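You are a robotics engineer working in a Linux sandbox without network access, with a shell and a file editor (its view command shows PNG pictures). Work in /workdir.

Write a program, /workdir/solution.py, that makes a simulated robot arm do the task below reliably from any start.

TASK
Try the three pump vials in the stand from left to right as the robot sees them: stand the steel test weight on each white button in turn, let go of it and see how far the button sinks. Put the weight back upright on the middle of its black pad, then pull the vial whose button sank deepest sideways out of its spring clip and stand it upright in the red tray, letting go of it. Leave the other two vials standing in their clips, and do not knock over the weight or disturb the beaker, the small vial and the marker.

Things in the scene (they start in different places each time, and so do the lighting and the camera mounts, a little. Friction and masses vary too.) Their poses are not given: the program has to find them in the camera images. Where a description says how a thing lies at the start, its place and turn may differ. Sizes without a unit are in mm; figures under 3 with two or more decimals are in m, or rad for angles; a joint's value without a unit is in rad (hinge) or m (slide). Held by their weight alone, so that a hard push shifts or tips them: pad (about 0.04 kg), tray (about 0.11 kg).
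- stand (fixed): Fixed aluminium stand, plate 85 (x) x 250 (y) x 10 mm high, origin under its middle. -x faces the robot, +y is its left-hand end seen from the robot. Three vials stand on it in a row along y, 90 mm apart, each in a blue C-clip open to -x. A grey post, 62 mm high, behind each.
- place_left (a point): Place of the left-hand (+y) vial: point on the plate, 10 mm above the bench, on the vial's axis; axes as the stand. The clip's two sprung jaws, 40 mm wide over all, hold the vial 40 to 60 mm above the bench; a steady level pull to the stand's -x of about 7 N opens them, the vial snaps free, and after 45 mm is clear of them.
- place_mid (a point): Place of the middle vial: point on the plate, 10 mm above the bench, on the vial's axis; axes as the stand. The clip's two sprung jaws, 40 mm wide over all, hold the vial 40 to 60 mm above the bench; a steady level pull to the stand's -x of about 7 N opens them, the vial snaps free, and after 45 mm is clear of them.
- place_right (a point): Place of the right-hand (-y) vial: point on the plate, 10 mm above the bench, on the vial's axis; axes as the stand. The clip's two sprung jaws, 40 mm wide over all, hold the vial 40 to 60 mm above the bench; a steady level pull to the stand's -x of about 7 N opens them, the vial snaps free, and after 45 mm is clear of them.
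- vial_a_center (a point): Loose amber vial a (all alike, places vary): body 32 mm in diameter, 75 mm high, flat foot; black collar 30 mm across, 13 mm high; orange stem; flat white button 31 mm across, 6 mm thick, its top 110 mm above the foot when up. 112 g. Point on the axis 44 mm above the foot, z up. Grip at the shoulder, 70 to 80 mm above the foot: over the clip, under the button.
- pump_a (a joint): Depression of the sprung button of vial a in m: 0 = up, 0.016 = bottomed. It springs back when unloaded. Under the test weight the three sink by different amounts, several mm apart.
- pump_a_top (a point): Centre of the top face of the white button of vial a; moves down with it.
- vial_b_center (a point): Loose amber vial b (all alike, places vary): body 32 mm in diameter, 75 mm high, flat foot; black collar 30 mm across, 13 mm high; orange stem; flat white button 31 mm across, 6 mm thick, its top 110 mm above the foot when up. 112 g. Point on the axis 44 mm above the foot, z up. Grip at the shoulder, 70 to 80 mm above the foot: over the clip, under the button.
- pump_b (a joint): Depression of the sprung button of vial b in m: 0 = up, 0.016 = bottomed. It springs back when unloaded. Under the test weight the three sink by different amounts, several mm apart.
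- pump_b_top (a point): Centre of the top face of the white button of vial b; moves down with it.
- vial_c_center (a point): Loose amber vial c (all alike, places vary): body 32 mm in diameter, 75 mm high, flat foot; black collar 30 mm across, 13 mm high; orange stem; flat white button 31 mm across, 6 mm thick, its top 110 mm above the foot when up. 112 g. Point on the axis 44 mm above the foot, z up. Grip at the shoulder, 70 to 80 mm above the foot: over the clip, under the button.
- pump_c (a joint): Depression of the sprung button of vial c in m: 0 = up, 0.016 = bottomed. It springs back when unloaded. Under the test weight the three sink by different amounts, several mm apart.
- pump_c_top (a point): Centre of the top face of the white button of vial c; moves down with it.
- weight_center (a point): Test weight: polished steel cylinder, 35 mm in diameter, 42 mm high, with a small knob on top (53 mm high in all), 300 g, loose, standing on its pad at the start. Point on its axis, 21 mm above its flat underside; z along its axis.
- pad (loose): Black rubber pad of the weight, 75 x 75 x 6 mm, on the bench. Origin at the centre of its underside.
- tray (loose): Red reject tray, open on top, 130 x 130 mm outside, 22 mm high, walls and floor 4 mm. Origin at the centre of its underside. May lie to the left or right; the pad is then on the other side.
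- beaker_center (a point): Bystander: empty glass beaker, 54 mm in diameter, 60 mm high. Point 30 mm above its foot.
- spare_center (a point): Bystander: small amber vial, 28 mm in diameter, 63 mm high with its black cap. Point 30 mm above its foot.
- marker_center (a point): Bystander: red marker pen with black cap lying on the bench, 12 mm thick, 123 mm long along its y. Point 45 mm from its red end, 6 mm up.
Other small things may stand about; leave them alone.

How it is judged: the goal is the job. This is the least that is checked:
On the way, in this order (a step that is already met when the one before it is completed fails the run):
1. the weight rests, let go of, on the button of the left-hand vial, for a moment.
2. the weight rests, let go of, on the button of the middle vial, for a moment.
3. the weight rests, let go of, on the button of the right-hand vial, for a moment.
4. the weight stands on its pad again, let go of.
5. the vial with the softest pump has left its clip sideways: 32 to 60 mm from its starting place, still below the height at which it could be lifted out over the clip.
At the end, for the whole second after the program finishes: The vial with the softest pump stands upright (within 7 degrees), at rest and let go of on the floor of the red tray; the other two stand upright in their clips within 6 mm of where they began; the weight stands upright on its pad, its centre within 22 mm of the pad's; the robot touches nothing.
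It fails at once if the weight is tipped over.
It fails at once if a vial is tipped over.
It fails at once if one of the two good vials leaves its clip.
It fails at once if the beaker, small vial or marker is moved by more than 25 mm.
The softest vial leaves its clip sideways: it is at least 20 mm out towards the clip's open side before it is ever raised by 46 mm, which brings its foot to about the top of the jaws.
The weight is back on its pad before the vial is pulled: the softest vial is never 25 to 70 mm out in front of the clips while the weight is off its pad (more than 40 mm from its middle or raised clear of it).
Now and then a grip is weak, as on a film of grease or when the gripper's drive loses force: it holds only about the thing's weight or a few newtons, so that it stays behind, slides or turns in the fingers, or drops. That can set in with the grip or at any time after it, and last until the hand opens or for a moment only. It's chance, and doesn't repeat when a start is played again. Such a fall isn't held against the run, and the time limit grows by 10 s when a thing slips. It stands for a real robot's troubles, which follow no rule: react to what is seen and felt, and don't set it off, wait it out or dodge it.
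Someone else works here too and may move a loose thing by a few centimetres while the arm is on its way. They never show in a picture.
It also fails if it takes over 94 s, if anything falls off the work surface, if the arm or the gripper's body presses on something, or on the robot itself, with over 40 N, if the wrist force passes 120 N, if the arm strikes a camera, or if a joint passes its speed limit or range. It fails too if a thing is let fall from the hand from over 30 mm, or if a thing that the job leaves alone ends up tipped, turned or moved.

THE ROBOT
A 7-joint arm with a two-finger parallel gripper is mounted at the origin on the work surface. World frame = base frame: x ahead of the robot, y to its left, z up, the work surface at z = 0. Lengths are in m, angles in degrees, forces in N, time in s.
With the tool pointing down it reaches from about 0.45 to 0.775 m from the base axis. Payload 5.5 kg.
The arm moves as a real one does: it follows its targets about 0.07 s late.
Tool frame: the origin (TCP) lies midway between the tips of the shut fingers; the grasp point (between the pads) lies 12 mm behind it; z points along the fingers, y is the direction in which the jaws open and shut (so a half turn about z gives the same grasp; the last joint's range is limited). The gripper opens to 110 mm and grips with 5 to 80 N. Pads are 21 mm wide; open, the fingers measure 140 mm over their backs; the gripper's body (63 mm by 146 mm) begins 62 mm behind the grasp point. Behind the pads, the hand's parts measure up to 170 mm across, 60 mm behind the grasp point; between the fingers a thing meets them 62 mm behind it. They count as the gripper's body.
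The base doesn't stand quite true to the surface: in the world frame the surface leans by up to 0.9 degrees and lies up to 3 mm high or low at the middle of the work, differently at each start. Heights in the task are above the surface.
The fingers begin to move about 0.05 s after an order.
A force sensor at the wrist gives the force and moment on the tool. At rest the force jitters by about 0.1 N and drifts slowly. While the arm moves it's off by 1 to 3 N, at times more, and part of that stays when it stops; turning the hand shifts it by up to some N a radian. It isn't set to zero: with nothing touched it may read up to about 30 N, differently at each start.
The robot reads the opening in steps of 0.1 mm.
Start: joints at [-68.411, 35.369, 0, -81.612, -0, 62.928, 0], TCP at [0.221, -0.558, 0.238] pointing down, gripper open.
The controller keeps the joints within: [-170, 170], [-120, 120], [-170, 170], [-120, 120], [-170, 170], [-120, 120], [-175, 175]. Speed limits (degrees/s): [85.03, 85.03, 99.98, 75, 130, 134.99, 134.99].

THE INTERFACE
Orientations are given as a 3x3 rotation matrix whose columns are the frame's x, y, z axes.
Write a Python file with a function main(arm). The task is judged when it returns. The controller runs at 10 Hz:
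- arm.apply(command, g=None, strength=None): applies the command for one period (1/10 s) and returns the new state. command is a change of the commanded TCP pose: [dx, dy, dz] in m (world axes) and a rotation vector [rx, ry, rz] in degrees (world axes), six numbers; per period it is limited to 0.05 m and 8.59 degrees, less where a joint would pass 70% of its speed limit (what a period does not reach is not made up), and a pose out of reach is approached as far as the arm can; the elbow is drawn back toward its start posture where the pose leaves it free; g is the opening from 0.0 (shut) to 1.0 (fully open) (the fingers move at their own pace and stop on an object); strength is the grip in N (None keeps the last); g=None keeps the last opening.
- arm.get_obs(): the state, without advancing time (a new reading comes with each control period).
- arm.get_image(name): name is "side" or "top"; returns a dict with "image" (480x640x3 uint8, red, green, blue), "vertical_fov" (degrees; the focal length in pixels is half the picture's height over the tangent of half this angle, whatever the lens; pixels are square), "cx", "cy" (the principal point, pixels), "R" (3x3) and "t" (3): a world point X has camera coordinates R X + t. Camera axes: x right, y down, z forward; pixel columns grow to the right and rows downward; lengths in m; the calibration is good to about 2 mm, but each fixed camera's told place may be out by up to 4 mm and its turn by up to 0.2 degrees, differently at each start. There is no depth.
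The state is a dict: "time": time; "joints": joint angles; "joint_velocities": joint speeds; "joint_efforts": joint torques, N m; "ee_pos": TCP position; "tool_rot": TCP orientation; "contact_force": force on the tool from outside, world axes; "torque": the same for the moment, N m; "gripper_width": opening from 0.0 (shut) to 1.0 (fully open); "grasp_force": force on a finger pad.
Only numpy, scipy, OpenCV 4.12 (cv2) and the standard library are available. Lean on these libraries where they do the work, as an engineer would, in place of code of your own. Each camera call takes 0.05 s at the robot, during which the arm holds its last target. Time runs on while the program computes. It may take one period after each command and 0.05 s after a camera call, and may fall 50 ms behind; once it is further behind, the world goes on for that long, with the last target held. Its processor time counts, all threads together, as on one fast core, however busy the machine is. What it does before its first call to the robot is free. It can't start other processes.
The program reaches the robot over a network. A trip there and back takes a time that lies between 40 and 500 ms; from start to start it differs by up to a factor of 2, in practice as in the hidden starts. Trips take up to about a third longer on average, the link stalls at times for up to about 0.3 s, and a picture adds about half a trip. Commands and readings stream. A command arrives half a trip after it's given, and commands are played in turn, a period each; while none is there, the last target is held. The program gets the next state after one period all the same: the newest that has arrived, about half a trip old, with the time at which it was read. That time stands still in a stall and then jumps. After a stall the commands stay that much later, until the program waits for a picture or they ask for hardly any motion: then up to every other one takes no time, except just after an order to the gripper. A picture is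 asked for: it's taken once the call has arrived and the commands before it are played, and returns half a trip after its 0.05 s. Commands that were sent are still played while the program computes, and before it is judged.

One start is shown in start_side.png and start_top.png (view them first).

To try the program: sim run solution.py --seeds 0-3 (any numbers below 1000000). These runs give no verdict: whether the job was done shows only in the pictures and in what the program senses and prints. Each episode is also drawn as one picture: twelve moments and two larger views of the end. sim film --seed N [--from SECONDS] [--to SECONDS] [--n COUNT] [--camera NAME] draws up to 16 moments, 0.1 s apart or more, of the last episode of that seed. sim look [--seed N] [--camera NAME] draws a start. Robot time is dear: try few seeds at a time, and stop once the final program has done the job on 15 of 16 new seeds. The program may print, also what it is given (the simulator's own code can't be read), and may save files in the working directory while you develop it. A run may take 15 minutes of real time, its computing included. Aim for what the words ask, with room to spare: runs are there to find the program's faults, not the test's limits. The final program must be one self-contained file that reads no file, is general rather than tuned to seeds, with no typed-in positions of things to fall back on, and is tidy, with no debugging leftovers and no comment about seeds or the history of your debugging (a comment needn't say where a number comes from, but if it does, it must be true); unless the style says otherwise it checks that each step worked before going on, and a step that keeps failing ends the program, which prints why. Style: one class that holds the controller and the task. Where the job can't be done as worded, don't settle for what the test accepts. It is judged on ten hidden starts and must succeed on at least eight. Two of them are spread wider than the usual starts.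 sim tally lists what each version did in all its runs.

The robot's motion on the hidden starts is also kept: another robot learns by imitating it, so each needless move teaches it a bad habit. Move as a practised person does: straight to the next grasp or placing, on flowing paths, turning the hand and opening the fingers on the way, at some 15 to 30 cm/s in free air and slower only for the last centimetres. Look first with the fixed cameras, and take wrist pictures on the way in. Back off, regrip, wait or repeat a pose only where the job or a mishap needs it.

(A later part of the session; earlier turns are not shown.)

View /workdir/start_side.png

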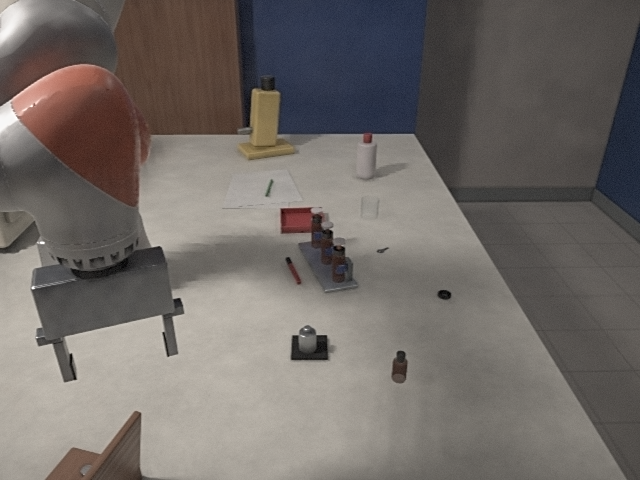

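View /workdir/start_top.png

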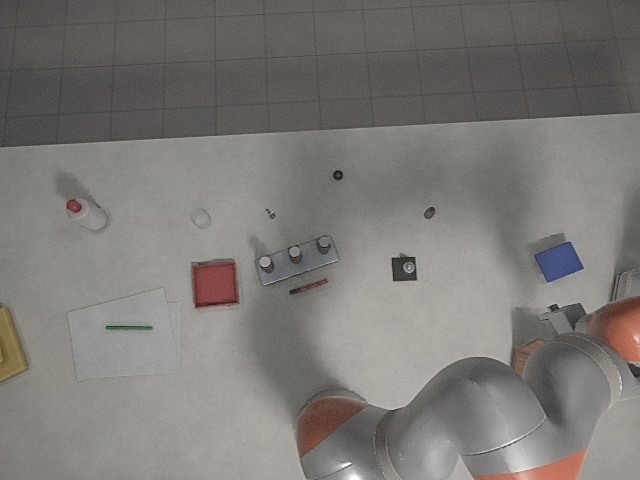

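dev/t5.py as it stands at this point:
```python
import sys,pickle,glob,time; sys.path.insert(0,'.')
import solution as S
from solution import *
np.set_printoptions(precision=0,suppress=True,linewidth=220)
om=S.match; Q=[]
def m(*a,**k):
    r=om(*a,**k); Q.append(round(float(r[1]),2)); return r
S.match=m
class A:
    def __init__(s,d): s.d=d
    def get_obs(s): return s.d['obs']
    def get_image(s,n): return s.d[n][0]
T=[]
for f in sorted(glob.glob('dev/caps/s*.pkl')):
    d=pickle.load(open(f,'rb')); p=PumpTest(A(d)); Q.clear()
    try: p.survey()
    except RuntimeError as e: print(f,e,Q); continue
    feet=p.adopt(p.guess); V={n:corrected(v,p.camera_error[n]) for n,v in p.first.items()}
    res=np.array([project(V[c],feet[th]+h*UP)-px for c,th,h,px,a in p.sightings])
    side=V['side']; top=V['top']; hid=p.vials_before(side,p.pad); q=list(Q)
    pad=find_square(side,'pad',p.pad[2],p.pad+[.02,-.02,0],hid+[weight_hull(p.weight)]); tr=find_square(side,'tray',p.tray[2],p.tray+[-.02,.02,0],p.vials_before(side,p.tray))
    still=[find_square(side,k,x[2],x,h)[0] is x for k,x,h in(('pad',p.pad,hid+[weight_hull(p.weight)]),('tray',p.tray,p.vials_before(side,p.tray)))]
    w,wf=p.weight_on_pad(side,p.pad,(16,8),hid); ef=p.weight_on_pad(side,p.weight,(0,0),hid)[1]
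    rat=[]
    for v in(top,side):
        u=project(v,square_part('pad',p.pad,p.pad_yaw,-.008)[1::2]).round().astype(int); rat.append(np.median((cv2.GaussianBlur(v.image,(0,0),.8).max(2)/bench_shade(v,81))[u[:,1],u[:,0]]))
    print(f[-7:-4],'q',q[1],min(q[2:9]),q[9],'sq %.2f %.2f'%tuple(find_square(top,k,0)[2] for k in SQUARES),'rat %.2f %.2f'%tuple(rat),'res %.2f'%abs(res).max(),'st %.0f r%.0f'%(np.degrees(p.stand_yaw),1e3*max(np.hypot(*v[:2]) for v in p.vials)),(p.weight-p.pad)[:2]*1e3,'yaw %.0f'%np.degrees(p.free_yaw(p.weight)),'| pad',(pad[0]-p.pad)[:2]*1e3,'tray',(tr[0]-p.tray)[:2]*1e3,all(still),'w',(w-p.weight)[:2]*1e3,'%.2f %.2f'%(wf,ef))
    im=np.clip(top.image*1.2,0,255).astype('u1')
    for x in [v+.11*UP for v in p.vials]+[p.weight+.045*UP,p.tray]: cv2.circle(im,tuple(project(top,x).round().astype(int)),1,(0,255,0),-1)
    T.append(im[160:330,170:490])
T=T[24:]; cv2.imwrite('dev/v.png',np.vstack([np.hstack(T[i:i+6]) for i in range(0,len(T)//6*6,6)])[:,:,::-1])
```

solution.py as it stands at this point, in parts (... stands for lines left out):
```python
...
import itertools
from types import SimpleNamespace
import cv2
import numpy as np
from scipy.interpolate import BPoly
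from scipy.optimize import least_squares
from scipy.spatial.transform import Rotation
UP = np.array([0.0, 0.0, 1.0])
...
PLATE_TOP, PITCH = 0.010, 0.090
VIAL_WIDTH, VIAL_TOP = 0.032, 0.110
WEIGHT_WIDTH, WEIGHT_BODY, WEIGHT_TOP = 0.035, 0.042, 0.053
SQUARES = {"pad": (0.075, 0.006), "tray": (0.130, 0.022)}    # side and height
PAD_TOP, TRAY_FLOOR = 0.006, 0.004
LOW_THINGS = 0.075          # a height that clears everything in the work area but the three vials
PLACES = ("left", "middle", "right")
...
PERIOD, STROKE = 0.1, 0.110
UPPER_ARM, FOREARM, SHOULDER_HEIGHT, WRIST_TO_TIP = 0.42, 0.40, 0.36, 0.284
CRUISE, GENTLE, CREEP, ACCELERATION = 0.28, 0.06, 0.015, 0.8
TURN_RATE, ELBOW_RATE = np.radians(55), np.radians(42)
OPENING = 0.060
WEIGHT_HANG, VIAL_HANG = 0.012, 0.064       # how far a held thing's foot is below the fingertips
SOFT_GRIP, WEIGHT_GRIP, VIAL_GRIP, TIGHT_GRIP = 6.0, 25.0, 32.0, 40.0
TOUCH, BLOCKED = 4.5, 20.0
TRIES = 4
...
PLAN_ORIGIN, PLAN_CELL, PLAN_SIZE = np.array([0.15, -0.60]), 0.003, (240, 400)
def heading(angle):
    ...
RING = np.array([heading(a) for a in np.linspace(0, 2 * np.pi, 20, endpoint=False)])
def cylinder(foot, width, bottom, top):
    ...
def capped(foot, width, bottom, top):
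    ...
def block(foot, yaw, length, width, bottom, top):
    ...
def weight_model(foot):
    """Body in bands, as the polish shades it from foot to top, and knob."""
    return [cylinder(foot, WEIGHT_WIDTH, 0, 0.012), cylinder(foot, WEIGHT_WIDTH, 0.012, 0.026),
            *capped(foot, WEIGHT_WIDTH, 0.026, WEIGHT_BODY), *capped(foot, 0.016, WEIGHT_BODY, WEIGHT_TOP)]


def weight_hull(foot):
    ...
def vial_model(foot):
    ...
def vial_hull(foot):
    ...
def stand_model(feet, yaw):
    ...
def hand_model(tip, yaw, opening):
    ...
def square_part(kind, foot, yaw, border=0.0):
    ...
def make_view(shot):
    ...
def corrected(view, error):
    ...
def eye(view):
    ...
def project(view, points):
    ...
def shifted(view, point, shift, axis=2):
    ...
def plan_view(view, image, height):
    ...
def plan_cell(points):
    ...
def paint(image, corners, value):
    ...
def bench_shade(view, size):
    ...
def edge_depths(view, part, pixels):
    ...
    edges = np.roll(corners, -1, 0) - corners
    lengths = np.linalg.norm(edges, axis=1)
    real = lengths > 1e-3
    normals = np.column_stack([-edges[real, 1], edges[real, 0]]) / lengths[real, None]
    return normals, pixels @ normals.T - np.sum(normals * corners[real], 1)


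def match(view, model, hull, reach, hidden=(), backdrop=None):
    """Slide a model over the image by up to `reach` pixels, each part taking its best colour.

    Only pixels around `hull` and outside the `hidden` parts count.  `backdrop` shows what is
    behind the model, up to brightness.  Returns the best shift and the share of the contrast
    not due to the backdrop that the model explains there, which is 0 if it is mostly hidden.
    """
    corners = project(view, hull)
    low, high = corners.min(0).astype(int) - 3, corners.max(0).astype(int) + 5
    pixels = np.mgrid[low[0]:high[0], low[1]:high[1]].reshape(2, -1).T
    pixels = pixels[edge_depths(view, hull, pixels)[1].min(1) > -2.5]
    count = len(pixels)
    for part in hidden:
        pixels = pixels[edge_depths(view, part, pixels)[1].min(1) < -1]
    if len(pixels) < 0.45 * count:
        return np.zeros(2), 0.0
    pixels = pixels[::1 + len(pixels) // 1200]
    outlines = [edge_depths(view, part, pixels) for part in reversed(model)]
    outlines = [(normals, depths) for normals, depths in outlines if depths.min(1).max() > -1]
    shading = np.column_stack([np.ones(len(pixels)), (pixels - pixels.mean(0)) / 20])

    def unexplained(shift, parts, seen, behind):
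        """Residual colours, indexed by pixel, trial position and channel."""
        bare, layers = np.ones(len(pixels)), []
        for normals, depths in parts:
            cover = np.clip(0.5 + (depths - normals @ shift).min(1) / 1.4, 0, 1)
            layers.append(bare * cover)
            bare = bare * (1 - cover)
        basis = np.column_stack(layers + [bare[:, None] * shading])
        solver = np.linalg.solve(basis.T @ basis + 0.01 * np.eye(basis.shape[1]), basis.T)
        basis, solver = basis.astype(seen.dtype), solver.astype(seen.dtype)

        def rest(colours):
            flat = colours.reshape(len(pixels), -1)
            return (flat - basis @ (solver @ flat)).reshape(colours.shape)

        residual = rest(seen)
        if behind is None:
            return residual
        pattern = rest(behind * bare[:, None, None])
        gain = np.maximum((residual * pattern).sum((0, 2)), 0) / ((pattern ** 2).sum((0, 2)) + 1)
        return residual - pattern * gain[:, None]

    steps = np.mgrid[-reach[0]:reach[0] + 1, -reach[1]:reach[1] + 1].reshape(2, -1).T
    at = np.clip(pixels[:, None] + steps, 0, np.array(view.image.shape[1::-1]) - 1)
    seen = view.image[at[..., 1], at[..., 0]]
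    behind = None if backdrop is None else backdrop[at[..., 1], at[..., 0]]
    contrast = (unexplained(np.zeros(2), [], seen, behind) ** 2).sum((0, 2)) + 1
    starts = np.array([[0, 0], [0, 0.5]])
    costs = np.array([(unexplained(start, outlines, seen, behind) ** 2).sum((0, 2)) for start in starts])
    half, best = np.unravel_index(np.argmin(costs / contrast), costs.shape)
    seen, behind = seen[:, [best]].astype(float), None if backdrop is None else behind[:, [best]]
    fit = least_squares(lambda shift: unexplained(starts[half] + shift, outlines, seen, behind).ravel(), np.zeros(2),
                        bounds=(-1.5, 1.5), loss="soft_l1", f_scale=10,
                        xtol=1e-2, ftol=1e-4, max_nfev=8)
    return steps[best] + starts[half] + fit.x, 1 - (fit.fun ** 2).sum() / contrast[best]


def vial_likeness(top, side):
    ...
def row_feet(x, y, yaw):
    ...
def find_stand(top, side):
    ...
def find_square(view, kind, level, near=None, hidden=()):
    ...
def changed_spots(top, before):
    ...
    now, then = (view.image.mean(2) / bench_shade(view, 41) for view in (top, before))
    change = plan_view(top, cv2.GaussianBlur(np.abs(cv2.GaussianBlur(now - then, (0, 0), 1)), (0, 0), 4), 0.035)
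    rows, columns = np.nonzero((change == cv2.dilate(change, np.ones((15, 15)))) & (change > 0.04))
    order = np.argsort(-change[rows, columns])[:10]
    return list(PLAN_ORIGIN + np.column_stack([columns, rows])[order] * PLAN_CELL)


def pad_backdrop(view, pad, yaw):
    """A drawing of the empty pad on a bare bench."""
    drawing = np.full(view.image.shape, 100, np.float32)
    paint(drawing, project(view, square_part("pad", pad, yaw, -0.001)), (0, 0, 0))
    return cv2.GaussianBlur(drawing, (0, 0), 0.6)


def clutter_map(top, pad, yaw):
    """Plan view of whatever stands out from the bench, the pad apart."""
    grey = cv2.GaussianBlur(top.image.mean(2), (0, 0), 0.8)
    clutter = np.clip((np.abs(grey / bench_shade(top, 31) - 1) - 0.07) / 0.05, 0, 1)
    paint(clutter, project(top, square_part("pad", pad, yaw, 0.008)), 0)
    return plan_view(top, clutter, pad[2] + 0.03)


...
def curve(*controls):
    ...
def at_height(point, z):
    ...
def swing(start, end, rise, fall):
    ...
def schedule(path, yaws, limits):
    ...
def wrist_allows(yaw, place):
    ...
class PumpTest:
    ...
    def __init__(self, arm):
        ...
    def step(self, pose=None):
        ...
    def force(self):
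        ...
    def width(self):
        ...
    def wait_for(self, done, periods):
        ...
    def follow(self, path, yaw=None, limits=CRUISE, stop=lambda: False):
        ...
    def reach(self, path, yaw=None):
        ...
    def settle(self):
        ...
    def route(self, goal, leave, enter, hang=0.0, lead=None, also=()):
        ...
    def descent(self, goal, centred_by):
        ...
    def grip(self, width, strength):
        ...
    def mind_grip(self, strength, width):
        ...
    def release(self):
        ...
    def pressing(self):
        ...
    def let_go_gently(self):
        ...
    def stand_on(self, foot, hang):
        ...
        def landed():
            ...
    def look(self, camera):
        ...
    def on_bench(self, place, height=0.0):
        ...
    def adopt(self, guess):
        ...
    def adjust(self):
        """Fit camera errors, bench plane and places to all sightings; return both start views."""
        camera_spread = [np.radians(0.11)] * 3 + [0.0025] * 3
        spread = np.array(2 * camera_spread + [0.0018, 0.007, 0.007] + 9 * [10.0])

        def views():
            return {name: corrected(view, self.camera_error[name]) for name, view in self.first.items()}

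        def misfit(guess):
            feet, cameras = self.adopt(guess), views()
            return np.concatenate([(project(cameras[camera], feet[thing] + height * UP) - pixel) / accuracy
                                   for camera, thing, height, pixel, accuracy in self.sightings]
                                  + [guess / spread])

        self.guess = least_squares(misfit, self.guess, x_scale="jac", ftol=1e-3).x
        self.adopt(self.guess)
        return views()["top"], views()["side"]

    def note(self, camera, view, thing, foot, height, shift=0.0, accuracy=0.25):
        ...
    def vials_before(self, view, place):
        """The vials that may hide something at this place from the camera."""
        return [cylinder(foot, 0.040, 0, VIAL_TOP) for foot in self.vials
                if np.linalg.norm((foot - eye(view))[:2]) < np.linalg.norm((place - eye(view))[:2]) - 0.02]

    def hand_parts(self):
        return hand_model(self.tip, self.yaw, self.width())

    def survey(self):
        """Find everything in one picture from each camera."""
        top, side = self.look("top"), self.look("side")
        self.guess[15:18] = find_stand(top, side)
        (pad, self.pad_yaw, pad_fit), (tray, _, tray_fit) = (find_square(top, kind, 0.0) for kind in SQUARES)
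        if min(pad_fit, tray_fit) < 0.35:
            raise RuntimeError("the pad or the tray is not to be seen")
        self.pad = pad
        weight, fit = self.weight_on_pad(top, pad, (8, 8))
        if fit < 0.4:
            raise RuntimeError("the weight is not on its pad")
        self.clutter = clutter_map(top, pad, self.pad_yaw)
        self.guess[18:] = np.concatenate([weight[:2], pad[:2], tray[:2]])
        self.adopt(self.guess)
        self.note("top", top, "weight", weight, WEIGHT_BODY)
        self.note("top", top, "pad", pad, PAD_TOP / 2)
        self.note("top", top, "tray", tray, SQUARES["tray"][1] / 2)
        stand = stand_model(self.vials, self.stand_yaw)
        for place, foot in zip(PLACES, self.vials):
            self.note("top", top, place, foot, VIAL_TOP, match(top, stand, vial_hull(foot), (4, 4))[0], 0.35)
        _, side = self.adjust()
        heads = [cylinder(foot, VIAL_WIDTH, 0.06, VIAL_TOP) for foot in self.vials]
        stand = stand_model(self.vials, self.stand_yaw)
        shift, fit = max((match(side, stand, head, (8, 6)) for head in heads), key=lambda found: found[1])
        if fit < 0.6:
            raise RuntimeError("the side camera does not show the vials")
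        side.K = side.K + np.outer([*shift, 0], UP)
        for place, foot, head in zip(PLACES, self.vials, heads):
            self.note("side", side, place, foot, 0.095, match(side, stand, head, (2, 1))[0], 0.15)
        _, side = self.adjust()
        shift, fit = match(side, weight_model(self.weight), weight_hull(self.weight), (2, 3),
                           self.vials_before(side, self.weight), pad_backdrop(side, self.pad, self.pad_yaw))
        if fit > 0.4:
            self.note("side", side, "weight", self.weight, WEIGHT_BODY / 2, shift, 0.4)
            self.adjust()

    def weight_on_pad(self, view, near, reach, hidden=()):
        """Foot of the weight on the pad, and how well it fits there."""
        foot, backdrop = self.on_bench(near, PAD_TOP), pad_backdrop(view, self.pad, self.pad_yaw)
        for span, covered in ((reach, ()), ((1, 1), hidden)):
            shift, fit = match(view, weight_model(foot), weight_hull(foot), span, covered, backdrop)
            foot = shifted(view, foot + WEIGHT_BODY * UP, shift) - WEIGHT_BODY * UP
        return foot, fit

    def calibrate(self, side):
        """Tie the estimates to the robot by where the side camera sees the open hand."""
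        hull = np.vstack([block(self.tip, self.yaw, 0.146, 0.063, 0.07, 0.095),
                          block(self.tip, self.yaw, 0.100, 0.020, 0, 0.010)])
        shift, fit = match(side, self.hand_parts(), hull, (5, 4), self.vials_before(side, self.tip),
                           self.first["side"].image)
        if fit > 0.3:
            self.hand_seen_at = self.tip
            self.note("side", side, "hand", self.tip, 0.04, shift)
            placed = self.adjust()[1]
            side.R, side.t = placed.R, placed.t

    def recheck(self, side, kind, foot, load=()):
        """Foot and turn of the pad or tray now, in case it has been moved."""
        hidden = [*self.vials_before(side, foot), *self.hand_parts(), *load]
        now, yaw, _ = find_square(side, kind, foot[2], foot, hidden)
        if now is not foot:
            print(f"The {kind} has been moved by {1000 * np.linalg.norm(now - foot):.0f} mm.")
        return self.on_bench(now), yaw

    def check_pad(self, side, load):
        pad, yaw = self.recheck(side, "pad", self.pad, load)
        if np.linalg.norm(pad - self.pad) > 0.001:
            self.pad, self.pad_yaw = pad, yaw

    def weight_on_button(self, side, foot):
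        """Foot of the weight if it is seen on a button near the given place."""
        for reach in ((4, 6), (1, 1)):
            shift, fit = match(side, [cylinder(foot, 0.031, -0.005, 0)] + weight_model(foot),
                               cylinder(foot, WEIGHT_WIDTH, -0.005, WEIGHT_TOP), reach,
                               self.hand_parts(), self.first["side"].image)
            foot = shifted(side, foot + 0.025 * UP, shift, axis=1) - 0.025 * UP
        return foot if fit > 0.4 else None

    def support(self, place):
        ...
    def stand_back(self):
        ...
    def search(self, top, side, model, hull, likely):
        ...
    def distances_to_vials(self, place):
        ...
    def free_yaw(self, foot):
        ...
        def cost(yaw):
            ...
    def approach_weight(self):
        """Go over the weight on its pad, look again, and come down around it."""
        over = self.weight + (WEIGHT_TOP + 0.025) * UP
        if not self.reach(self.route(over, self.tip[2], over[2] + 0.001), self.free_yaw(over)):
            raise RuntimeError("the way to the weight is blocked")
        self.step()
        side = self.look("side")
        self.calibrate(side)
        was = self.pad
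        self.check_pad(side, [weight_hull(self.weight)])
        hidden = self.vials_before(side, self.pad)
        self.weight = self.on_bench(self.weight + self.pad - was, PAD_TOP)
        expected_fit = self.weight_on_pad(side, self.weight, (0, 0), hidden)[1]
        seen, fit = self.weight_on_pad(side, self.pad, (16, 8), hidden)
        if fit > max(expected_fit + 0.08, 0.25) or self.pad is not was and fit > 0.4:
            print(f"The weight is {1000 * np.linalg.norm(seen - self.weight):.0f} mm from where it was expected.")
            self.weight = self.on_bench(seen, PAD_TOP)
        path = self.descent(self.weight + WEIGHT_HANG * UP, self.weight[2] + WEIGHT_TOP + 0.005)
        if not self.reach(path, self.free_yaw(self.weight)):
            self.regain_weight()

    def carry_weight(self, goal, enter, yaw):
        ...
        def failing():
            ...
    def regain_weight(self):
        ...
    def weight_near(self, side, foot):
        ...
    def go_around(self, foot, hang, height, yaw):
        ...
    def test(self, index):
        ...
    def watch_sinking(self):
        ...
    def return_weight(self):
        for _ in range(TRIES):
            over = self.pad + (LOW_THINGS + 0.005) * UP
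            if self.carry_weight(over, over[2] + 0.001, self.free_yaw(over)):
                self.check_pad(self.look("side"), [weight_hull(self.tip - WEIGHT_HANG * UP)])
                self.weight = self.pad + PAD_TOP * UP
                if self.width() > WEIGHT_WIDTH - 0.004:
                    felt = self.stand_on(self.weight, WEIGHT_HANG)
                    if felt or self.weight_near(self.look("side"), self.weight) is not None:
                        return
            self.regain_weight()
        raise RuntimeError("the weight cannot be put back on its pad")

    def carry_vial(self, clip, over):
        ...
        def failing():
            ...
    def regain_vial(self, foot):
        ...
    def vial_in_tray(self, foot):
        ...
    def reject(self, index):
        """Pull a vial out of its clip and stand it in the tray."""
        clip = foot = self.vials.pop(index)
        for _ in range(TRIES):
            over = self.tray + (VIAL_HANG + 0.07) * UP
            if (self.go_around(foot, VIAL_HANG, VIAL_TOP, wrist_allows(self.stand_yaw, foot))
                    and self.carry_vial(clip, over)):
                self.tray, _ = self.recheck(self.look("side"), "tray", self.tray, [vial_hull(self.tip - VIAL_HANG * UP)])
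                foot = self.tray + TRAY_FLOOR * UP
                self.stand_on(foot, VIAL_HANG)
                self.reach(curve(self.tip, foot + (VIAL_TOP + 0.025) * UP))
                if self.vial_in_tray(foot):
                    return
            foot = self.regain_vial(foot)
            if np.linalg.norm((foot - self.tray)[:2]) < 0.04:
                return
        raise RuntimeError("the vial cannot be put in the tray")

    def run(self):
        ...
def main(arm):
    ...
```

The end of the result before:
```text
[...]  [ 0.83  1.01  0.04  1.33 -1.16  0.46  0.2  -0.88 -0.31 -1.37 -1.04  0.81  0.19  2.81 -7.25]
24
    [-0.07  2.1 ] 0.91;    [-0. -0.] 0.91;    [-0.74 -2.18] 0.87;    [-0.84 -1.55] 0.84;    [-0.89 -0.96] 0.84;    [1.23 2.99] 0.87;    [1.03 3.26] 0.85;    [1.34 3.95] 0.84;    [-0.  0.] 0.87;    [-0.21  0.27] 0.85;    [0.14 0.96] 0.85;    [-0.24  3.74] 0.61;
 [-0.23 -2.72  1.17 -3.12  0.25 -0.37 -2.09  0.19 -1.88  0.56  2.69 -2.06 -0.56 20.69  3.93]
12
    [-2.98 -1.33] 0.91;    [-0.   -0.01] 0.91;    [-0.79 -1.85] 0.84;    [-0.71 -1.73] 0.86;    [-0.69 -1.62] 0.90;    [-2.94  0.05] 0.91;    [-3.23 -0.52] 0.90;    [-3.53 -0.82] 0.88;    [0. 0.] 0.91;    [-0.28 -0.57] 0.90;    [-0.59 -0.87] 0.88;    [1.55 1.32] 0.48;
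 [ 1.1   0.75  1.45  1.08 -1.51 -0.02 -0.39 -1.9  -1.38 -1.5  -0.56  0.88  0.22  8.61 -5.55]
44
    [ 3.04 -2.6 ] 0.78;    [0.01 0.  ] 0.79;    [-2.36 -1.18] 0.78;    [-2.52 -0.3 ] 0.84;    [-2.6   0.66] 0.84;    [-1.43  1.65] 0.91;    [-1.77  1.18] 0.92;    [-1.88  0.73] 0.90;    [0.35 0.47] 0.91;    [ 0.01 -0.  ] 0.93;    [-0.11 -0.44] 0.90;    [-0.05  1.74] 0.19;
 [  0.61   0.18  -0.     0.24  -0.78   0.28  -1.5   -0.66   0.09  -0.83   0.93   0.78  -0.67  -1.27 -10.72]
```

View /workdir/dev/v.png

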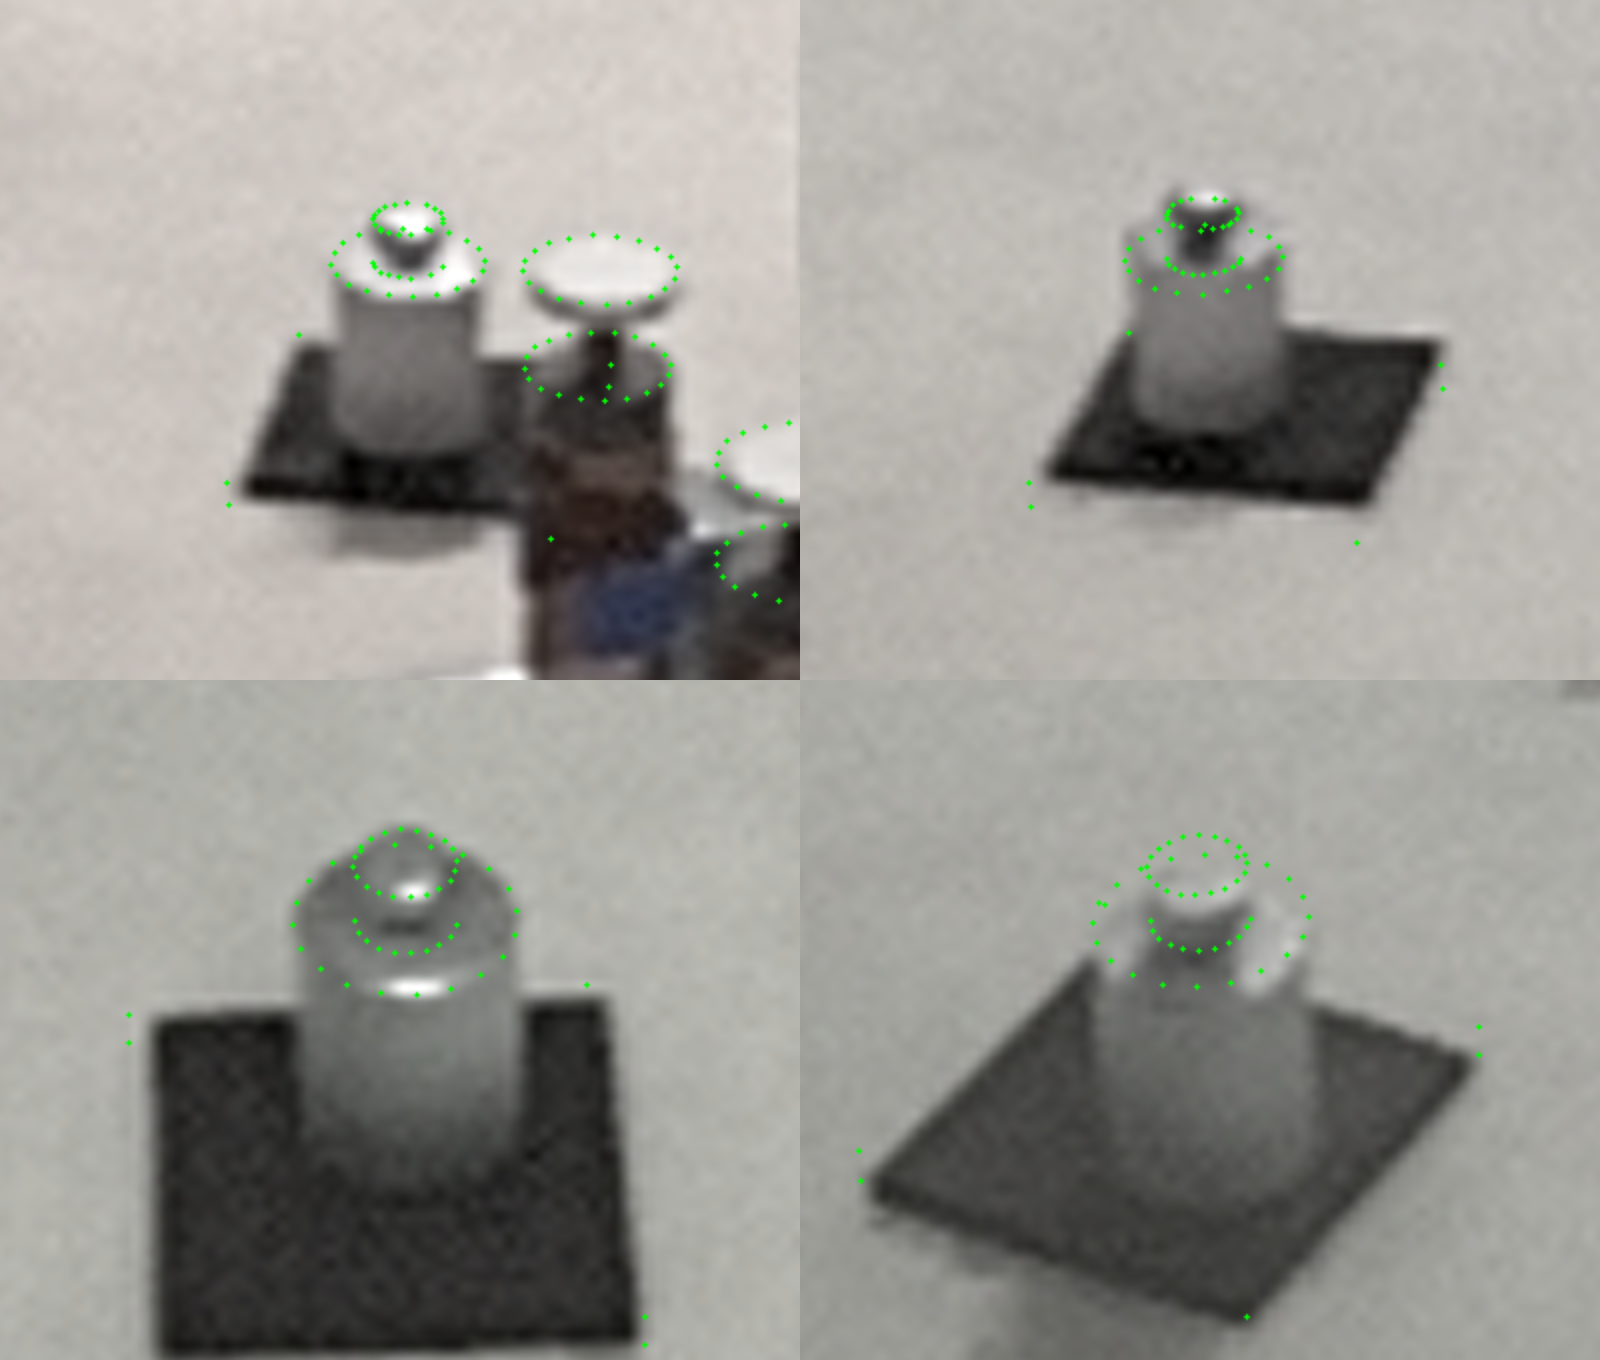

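```bash
cd /workdir; python3 - <<'E'
s=open('solution.py').read()
s=s.replace('''and knob."""
    return [cylinder(foot, WEIGHT_WIDTH, 0, 0.012), cylinder(foot, WEIGHT_WIDTH, 0.012, 0.026),
            *capped(foot, WEIGHT_WIDTH, 0.026, WEIGHT_BODY), *capped(foot, 0.016, WEIGHT_BODY, WEIGHT_TOP)]''','''then neck and knob."""
    return [cylinder(foot, WEIGHT_WIDTH, 0, 0.012), cylinder(foot, WEIGHT_WIDTH, 0.012, 0.026),
            *capped(foot, WEIGHT_WIDTH, 0.026, WEIGHT_BODY), cylinder(foot, 0.010, WEIGHT_BODY, 0.048),
            *capped(foot, 0.016, 0.048, WEIGHT_TOP)]''')
a=s.index("def pad_backdrop"); b=s.index("def clutter_map")
s=s[:a]+'''def match_pad(view, pad, yaw, reach, hidden, turns=(0,)):
    """Pixel shift, yaw and fit of the pad, its yaw being tried with the given turns in degrees."""
    found = []
    for turned in yaw + np.radians(turns):
        slab = square_part("pad", pad, turned)
        shift, fit = match(view, [slab, slab[slab[:, 2] > pad[2]]], square_part("pad", pad, yaw), reach, hidden)
        found.append((shift, turned, fit))
    return max(found, key=lambda result: result[2])


def pad_backdrop(view, pad, yaw):
    """A drawing of the empty pad on a bare bench."""
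    drawing = np.full(view.image.shape, 100, np.float32)
    slab = square_part("pad", pad, yaw)
    u, v = np.clip(pixels_around(view, slab), 0, np.array(drawing.shape[1::-1]) - 1).T
    drawing[v, u] = 100 * (1 - coverage(edge_depths(view, slab, np.column_stack([u, v]))[1]))[:, None]
    return drawing


'''+s[b:]
s=s.replace('''def match(view''','''def coverage(depths):
    return np.clip(0.5 + depths.min(1) / 1.4, 0, 1)


def pixels_around(view, part):
    corners = project(view, part)
    low, high = corners.min(0).astype(int) - 3, corners.max(0).astype(int) + 5
    pixels = np.mgrid[low[0]:high[0], low[1]:high[1]].reshape(2, -1).T
    return pixels[edge_depths(view, part, pixels)[1].min(1) > -2.5]


def match(view''')
s=s.replace('''    corners = project(view, hull)
    low, high = corners.min(0).astype(int) - 3, corners.max(0).astype(int) + 5
    pixels = np.mgrid[low[0]:high[0], low[1]:high[1]].reshape(2, -1).T
    pixels = pixels[edge_depths(view, hull, pixels)[1].min(1) > -2.5]
''','''    pixels = pixels_around(view, hull)
''').replace("cover = np.clip(0.5 + (depths - normals @ shift).min(1) / 1.4, 0, 1)","cover = coverage(depths - normals @ shift)")
a=s.index("    def survey("); b=s.index("    def weight_on_pad")
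s=s[:a]+'''    def survey(self):
        """Find everything in one picture from each camera."""
        top, side = self.look("top"), self.look("side")
        (self.pad, self.pad_yaw, pad_fit), (tray, _, tray_fit) = (find_square(top, kind, 0.0) for kind in SQUARES)
        if min(pad_fit, tray_fit) < 0.35:
            raise RuntimeError("the pad or the tray is not to be seen")
        weight, _ = self.weight_on_pad(top, self.pad, (8, 8))
        self.refine_pad(top, [weight_hull(weight)])
        weight, fit = self.weight_on_pad(top, weight, (1, 1))
        if fit < 0.4:
            raise RuntimeError("the weight is not on its pad")
        self.clutter = clutter_map(top, self.pad, self.pad_yaw)
        self.guess[15:] = np.concatenate([find_stand(top, side), weight[:2], self.pad[:2], tray[:2]])
        self.adopt(self.guess)
        self.note("top", top, "weight", self.weight, WEIGHT_BODY)
        self.note("top", top, "pad", self.pad, PAD_TOP / 2)
        self.note("top", top, "tray", self.tray, SQUARES["tray"][1] / 2)
        stand = stand_model(self.vials, self.stand_yaw)
        for place, foot in zip(PLACES, self.vials):
            self.note("top", top, place, foot, VIAL_TOP, match(top, stand, vial_hull(foot), (4, 4))[0], 0.35)

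        side = self.adjust()
        stand = stand_model(self.vials, self.stand_yaw)
        heads = [cylinder(foot, VIAL_WIDTH, 0.06, VIAL_TOP) for foot in self.vials]
        shift, fit = max((match(side, stand, head, (8, 6)) for head in heads), key=lambda found: found[1])
        if fit < 0.5:
            raise RuntimeError("the side camera does not show the vials")
        side.K = side.K + np.outer([*shift, 0], UP)
        for place, foot, head in zip(PLACES, self.vials, heads):
            self.note("side", side, place, foot, 0.095, match(side, stand, head, (2, 1))[0], 0.15)
        hidden = [weight_hull(self.weight), *self.vials_before(side, self.pad)]
        shift, _, fit = match_pad(side, self.pad, self.pad_yaw, (3, 4), hidden)
        if fit > 0.7:
            self.note("side", side, "pad", self.pad, PAD_TOP / 2, shift)
        self.adjust()

    def refine_pad(self, view, hidden):
        shift, yaw, fit = match_pad(view, self.pad, self.pad_yaw, (2, 2), hidden, (-5, -2.5, 0, 2.5, 5))
        if fit > 0.7:
            self.pad, self.pad_yaw = shifted(view, self.pad, shift), yaw

'''+s[b:]
s=s.replace('''to all sightings; return both start views."""''','''to all sightings; return the first side view."""''').replace('return views()["top"], views()["side"]','return views()["side"]').replace("placed = self.adjust()[1]","placed = self.adjust()")
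a=s.index("    def recheck("); b=s.index("    def weight_on_button")
s=s[:a]+'''    def check_pad(self, side, weight):
        """Follow the pad if it has been moved."""
        hidden = [weight_hull(weight), *self.vials_before(side, self.pad), *self.hand_parts()]
        was = self.pad
        now, yaw, _ = find_square(side, "pad", was[2], was, hidden)
        if now is not was:
            self.pad, self.pad_yaw = self.on_bench(now), yaw
            self.refine_pad(side, hidden + [weight_hull(weight + self.pad - was)])
            print(f"The pad has been moved by {1000 * np.linalg.norm(self.pad - was):.0f} mm.")

    def check_tray(self, side, vial):
        """Follow the tray if it has been moved."""
        hidden = [vial_hull(vial), *self.vials_before(side, self.tray), *self.hand_parts()]
        now = find_square(side, "tray", self.tray[2], self.tray, hidden)[0]
        if now is not self.tray:
            print(f"The tray has been moved by {1000 * np.linalg.norm(now - self.tray):.0f} mm.")
            self.tray = self.on_bench(now)

'''+s[b:]
s=s.replace("self.check_pad(side, [weight_hull(self.weight)])","self.check_pad(side, self.weight)").replace('[weight_hull(self.tip - WEIGHT_HANG * UP)])','self.tip - WEIGHT_HANG * UP)')
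s=s.replace('self.tray, _ = self.recheck(self.look("side"), "tray", self.tray, [vial_hull(self.tip - VIAL_HANG * UP)])','self.check_tray(self.look("side"), self.tip - VIAL_HANG * UP)')
open('solution.py','w').write(s)
t=open('dev/t5.py').read()
t=t.replace("'q',q[1],min(q[2:9]),q[9]","'q',max(q[2:7]),q[8],min(q[9:18]),q[18],p.bench*1e3").replace("'rat %.2f %.2f'%tuple(rat),","").replace("'sq %.2f %.2f'%tuple(find_square(top,k,0)[2] for k in SQUARES),","")
open('dev/t5.py','w').write(t)
E
OMP_NUM_THREADS=1 python3 dev/t5.py
```

```text
s00 q 0.94 0.75 0.84 0.88 [ 0.  2. 10.] res 0.17 st -29 r661 [16.  5.] yaw 0 | pad [2. 3.] tray [-1.  5.] True w [-0. -1.] 0.59 0.59
s01 q 0.95 0.88 0.87 0.9 [-2. -1. -2.] res 0.31 st -13 r712 [ 2. -5.] yaw 0 | pad [-0.  2.] tray [-1. 10.] True w [-0. -1.] 0.81 0.81
s02 q 0.95 0.84 0.82 0.92 [1. 4. 0.] res 0.33 st 13 r615 [-1.  6.] yaw 0 | pad [-1.  8.] tray [-0.  1.] True w [-0.  4.] 0.70 0.70
s03 q 0.95 0.86 0.68 0.85 [-1.  7. -0.] res 0.20 st 1 r562 [2. 8.] yaw 0 | pad [0. 1.] tray [2. 0.] True w [-0.  1.] 0.55 0.56
s04 q 0.95 0.88 0.86 0.94 [ 0. -1.  1.] res 0.37 st -15 r688 [-3. 11.] yaw 0 | pad [2. 6.] tray [-1.  5.] True w [1. 2.] 0.71 0.71
s05 q 0.97 0.76 0.88 0.92 [0. 8. 4.] res 0.29 st -21 r664 [-2. 11.] yaw 0 | pad [1. 7.] tray [-1.  6.] True w [-1.  4.] 0.74 0.74
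s06 q 0.95 0.81 0.87 0.93 [ 1.  4. -2.] res 0.19 st -4 r614 [-12.   6.] yaw 0 | pad [ 0. 10.] tray [-0.  4.] True w [ 0. 10.] 0.77 0.77
s07 q 0.94 0.85 0.62 0.88 [0. 5. 9.] res 0.30 st -27 r637 [ 6. -3.] yaw 0 | pad [-1.  3.] tray [2. 4.] True w [0. 0.] 0.64 0.64
s08 q 0.96 0.89 0.83 0.95 [-1. -2. -0.] res 0.13 st 31 r704 [-1. -3.] yaw 0 | pad [-1.  4.] tray [-2.  7.] True w [-0.  4.] 0.89 0.89
s09 q 0.93 0.85 0.79 0.88 [-0.  2. -0.] res 0.18 st -6 r590 [ 5. -0.] yaw 0 | pad [2. 3.] tray [1. 1.] True w [-0.  3.] 0.68 0.68
s10 q 0.96 0.85 0.89 0.93 [ 0. -9.  5.] res 0.21 st -21 r668 [-1.  1.] yaw 0 | pad [1. 7.] tray [-1.  2.] True w [-0.  1.] 0.87 0.87
s11 q 0.96 0.9 0.82 0.93 [-0.  0. -2.] res 0.19 st -20 r716 [-1. 10.] yaw 0 | pad [-1.  4.] tray [-4.  1.] True w [-0. -0.] 0.68 0.68
s12 q 0.92 0.9 0.84 0.94 [ 0. 16. -2.] res 0.23 st 18 r653 [4. 8.] yaw 0 | pad [2. 5.] tray [-3.  2.] True w [1. 4.] 0.58 0.58
s13 q 0.96 0.9 0.83 0.0 [0. 0. 1.] res 0.15 st -13 r545 [-3. 12.] yaw 0 | pad [-2. -0.] tray [-4. -0.] True w [ 2. 35.] 0.00 0.00
s14 q 0.94 0.91 0.65 0.94 [-0.  8. -9.] res 0.41 st 3 r641 [-11.   6.] yaw 0 | pad [-1.  7.] tray [1. 1.] True w [-0.  4.] 0.87 0.87
s15 q 0.96 0.9 0.8 0.95 [-1. -2.  4.] res 0.18 st -0 r672 [ 5. -5.] yaw 0 | pad [-0.  8.] tray [0. 1.] True w [-0.  6.] 0.86 0.86
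s16 q 0.95 0.86 0.84 0.93 [  1.   5. -12.] res 0.26 st -40 r570 [ 8. -1.] yaw 0 | pad [0. 9.] tray [-0.  5.] True w [-1.  6.] 0.76 0.76
s17 q 0.95 0.83 0.87 0.9 [-0.  9.  3.] res 0.16 st 0 r650 [-4. -6.] yaw 0 | pad [0. 6.] tray [1. 0.] True w [0. 5.] 0.82 0.82
s18 q 0.96 0.8 0.86 0.94 [1. 9. 1.] res 0.25 st -14 r624 [-9.  5.] yaw 0 | pad [-2.  3.] tray [-3.  2.] True w [-0.  1.] 0.79 0.79
s19 q 0.95 0.79 0.81 0.94 [-0.  8.  8.] res 0.23 st -27 r666 [ 1. 10.] yaw 0 | pad [1. 4.] tray [-0.  3.] True w [-1.  3.] 0.86 0.86
s20 q 0.95 0.87 0.9 0.95 [  1.  17. -12.] res 0.30 st -14 r684 [-0. -3.] yaw 0 | pad [-1.  7.] tray [-2.  5.] True w [-0.  2.] 0.91 0.91
s21 q 0.94 0.82 0.75 0.9 [-1.  6. -7.] res 0.24 st -16 r707 [8. 4.] yaw 0 | pad [-1.  3.] tray [-3. 14.] False w [-0.  1.] 0.73 0.73
s22 q 0.95 0.9 0.82 0.95 [-0.  1. -5.] res 0.19 st 19 r618 [-1.  6.] yaw 0 | pad [-2.  5.] tray [1. 5.] True w [-1.  2.] 0.83 0.83
s23 q 0.94 0.93 0.84 0.94 [ 1. -1. -3.] res 0.26 st -19 r644 [2. 7.] yaw 0 | pad [1. 6.] tray [-0. -6.] True w [-0.  1.] 0.70 0.70
s24 q 0.93 0.9 0.84 0.91 [-1.  5.  6.] res 0.19 st 11 r683 [-7.  0.] yaw 0 | pad [1. 1.] tray [ 2. -1.] True w [-1. -1.] 0.75 0.75
s25 q 0.95 0.88 0.68 0.94 [ 1.  2. -5.] res 0.28 st -4 r555 [ 2. -2.] yaw 0 | pad [0. 9.] tray [1. 4.] True w [-0.  5.] 0.75 0.75
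s26 q 0.94 0.85 0.87 0.94 [-1.  8. -2.] res 0.22 st -5 r651 [ 7. -3.] yaw 0 | pad [1. 2.] tray [-3.  4.] True w [ 0. -0.] 0.84 0.84
s27 q 0.93 0.84 0.77 0.91 [1. 5. 3.] res 0.32 st -7 r718 [ 7. -5.] yaw 0 | pad [1. 4.] tray [1. 2.] True w [1. 1.] 0.78 0.79
s28 q 0.94 0.87 0.81 0.94 [ 0. 11. -0.] res 0.18 st -31 r662 [-9.  7.] yaw 5 | pad [-0.  9.] tray [-0.  3.] True w [-1.  7.] 0.71 0.70
s29 q 0.94 0.88 0.76 0.91 [ -0.   5. -15.] res 0.29 st 10 r687 [-0. -4.] yaw 0 | pad [-1.  4.] tray [1. 1.] True w [0. 1.] 0.85 0.85
s30 q 0.93 0.9 0.81 0.94 [-1. 15. -3.] res 0.23 st 19 r681 [ 8. 11.] yaw 0 | pad [-0.  6.] tray [1. 3.] True w [-0.  5.] 0.73 0.73
s31 q 0.95 0.9 0.85 0.92 [ 0.  8. -2.] res 0.24 st 4 r715 [-8.  7.] yaw 0 | pad [1. 1.] tray [-3. -0.] True w [-0. -0.] 0.84 0.84
s32 q 0.94 0.88 0.81 0.88 [0. 9. 3.] res 0.25 st 7 r615 [ -6. -10.] yaw 0 | pad [ 2. -0.] tray [2. 1.] True w [0. 1.] 0.85 0.85
s33 q 0.97 0.87 0.88 0.93 [-1. -1. -5.] res 0.18 st -19 r635 [-8.  2.] yaw 0 | pad [1. 6.] tray [-3.  4.] True w [0. 1.] 0.87 0.87
s34 q 0.94 0.86 0.73 0.93 [-0.  3. -3.] res 0.11 st -7 r541 [-11.   9.] yaw 5 | pad [-1. 13.] tray [-2.  1.] True w [-1.  8.] 0.72 0.73
s35 q 0.94 0.77 0.86 0.9 [-1. -4.  2.] res 0.23 st -6 r700 [13.  6.] yaw -45 | pad [3. 4.] tray [-1.  3.] True w [0. 1.] 0.87 0.87
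s36 q 0.93 0.72 0.79 0.92 [1. 6. 1.] res 0.21 st -1 r582 [ 0. -2.] yaw 0 | pad [-1.  6.] tray [ 3. -3.] True w [-2.  2.] 0.77 0.77
s37 q 0.94 0.8 0.86 0.92 [-0.  1. -8.] res 0.10 st -8 r690 [-3. 11.] yaw 0 | pad [-1.  3.] tray [-1.  2.] True w [-0.  3.] 0.91 0.91
s38 q 0.92 0.89 0.68 0.92 [ 0. -8. -3.] res 0.23 st -18 r539 [4. 4.] yaw 0 | pad [0. 5.] tray [ 0. -3.] True w [-1.  2.] 0.72 0.72
s39 q 0.95 0.89 0.71 0.95 [-1.  4.  7.] res 0.40 st -27 r587 [6. 2.] yaw 0 | pad [0. 6.] tray [1. 5.] True w [0. 4.] 0.84 0.84
s40 q 0.96 0.87 0.85 0.95 [ 0.  3. -4.] res 0.29 st 5 r667 [-6. -0.] yaw 0 | pad [1. 6.] tray [-0.  7.] True w [-0.  4.] 0.85 0.85
s41 q 0.95 0.88 0.83 0.93 [  1.  15. -14.] res 0.50 st 6 r560 [-9.  2.] yaw 35 | pad [-1.  5.] tray [-4.  4.] True w [-1.  4.] 0.83 0.83
s42 q 0.93 0.84 0.7 0.92 [1. 7. 1.] res 0.24 st 11 r711 [  2. -12.] yaw 0 | pad [1. 7.] tray [1. 3.] True w [0. 9.] 0.73 0.73
s43 q 0.94 0.86 0.86 0.92 [-0.  7. -4.] res 0.20 st -4 r617 [2. 6.] yaw 0 | pad [2. 5.] tray [2. 1.] True w [-0.  1.] 0.76 0.76
s44 q 0.93 0.85 0.78 0.87 [ -1.  15. -11.] res 0.26 st -2 r694 [ 8. -9.] yaw 0 | pad [-1. -0.] tray [-2.  1.] True w [-0.  4.] 0.39 0.39
s45 q 0.93 0.88 0.86 0.9 [ 1.  7. -3.] res 0.18 st 1 r716 [ 5. -0.] yaw 10 | pad [3. 8.] tray [-0.  7.] True w [0. 2.] 0.73 0.73
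s46 q 0.94 0.68 0.85 0.93 [  1.   7. -11.] res 0.20 st -21 r688 [1. 5.] yaw 15 | pad [0. 6.] tray [-3.  4.] True w [-0.  2.] 0.85 0.85
s47 q 0.95 0.88 0.6 0.92 [-0.  4. -2.] res 0.25 st -1 r579 [10. 10.] yaw 0 | pad [-0.  5.] tray [-0.  2.] True w [-0.  1.] 0.80 0.80
s48 q 0.93 0.92 0.57 0.0 [ 0.  3. -8.] res 0.26 st 20 r648 [-3. -2.] yaw 0 | pad [ 3. -3.] tray [0. 3.] True w [ 0. -0.] 0.82 0.82
s49 q 0.95 0.81 0.75 0.91 [ 0. -1.  8.] res 0.21 st -9 r604 [2. 1.] yaw 0 | pad [-3.  1.] tray [1. 1.] True w [-2.  0.] 0.87 0.87
s50 q 0.95 0.9 0.82 0.91 [-1. -2.  3.] res 0.27 st 16 r691 [ 0. -5.] yaw 0 | pad [1. 6.] tray [-1.  7.] True w [0. 6.] 0.86 0.86
s51 q 0.93 0.86 0.83 0.88 [ 0. 10. -9.] res 0.36 st -13 r656 [-11.  -5.] yaw 0 | pad [-1.  4.] tray [-1.  1.] True w [-1. -1.] 0.78 0.78
s52 q 0.95 0.88 0.8 0.94 [ 0.  3. -5.] res 0.20 st -32 r597 [-3.  7.] yaw 0 | pad [2. 6.] tray [-3.  2.] True w [0. 7.] 0.81 0.81
s53 q 0.93 0.87 0.81 0.94 [ 0.  1. -0.] res 0.06 st 27 r664 [-1.  8.] yaw 0 | pad [-2.  6.] tray [1. 5.] True w [-1.  7.] 0.66 0.66
s54 q 0.95 0.89 0.86 0.93 [-0.  4.  1.] res 0.18 st -9 r683 [-3. -3.] yaw 0 | pad [-0.  5.] tray [-1. 11.] False w [-0.  3.] 0.78 0.78
s55 q 0.95 0.89 0.83 0.92 [-0.  1. -5.] res 0.20 st -34 r685 [ 1. -7.] yaw 0 | pad [0. 4.] tray [-4.  5.] True w [0. 0.] 0.71 0.71
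s56 q 0.95 0.9 0.86 0.92 [  1.   4. -10.] res 0.27 st 22 r641 [ 4. -6.] yaw 0 | pad [-1.  8.] tray [-1.  8.] True w [0. 3.] 0.82 0.82
s57 q 0.96 0.78 0.86 0.91 [ 1. 10. -2.] res 0.33 st -13 r613 [-5. 11.] yaw 0 | pad [-0.  7.] tray [-4.  2.] True w [-0.  4.] 0.76 0.76
s58 q 0.94 0.84 0.87 0.91 [-1.  0.  3.] res 0.23 st -24 r695 [-7.  2.] yaw 0 | pad [0. 5.] tray [-3. 13.] False w [-0.  1.] 0.81 0.81
s59 q 0.93 0.84 0.71 0.92 [  2.  11. -13.] res 0.40 st -15 r592 [-3. -1.] yaw 0 | pad [-1.  1.] tray [-3.  3.] True w [-1.  1.] 0.83 0.83
```

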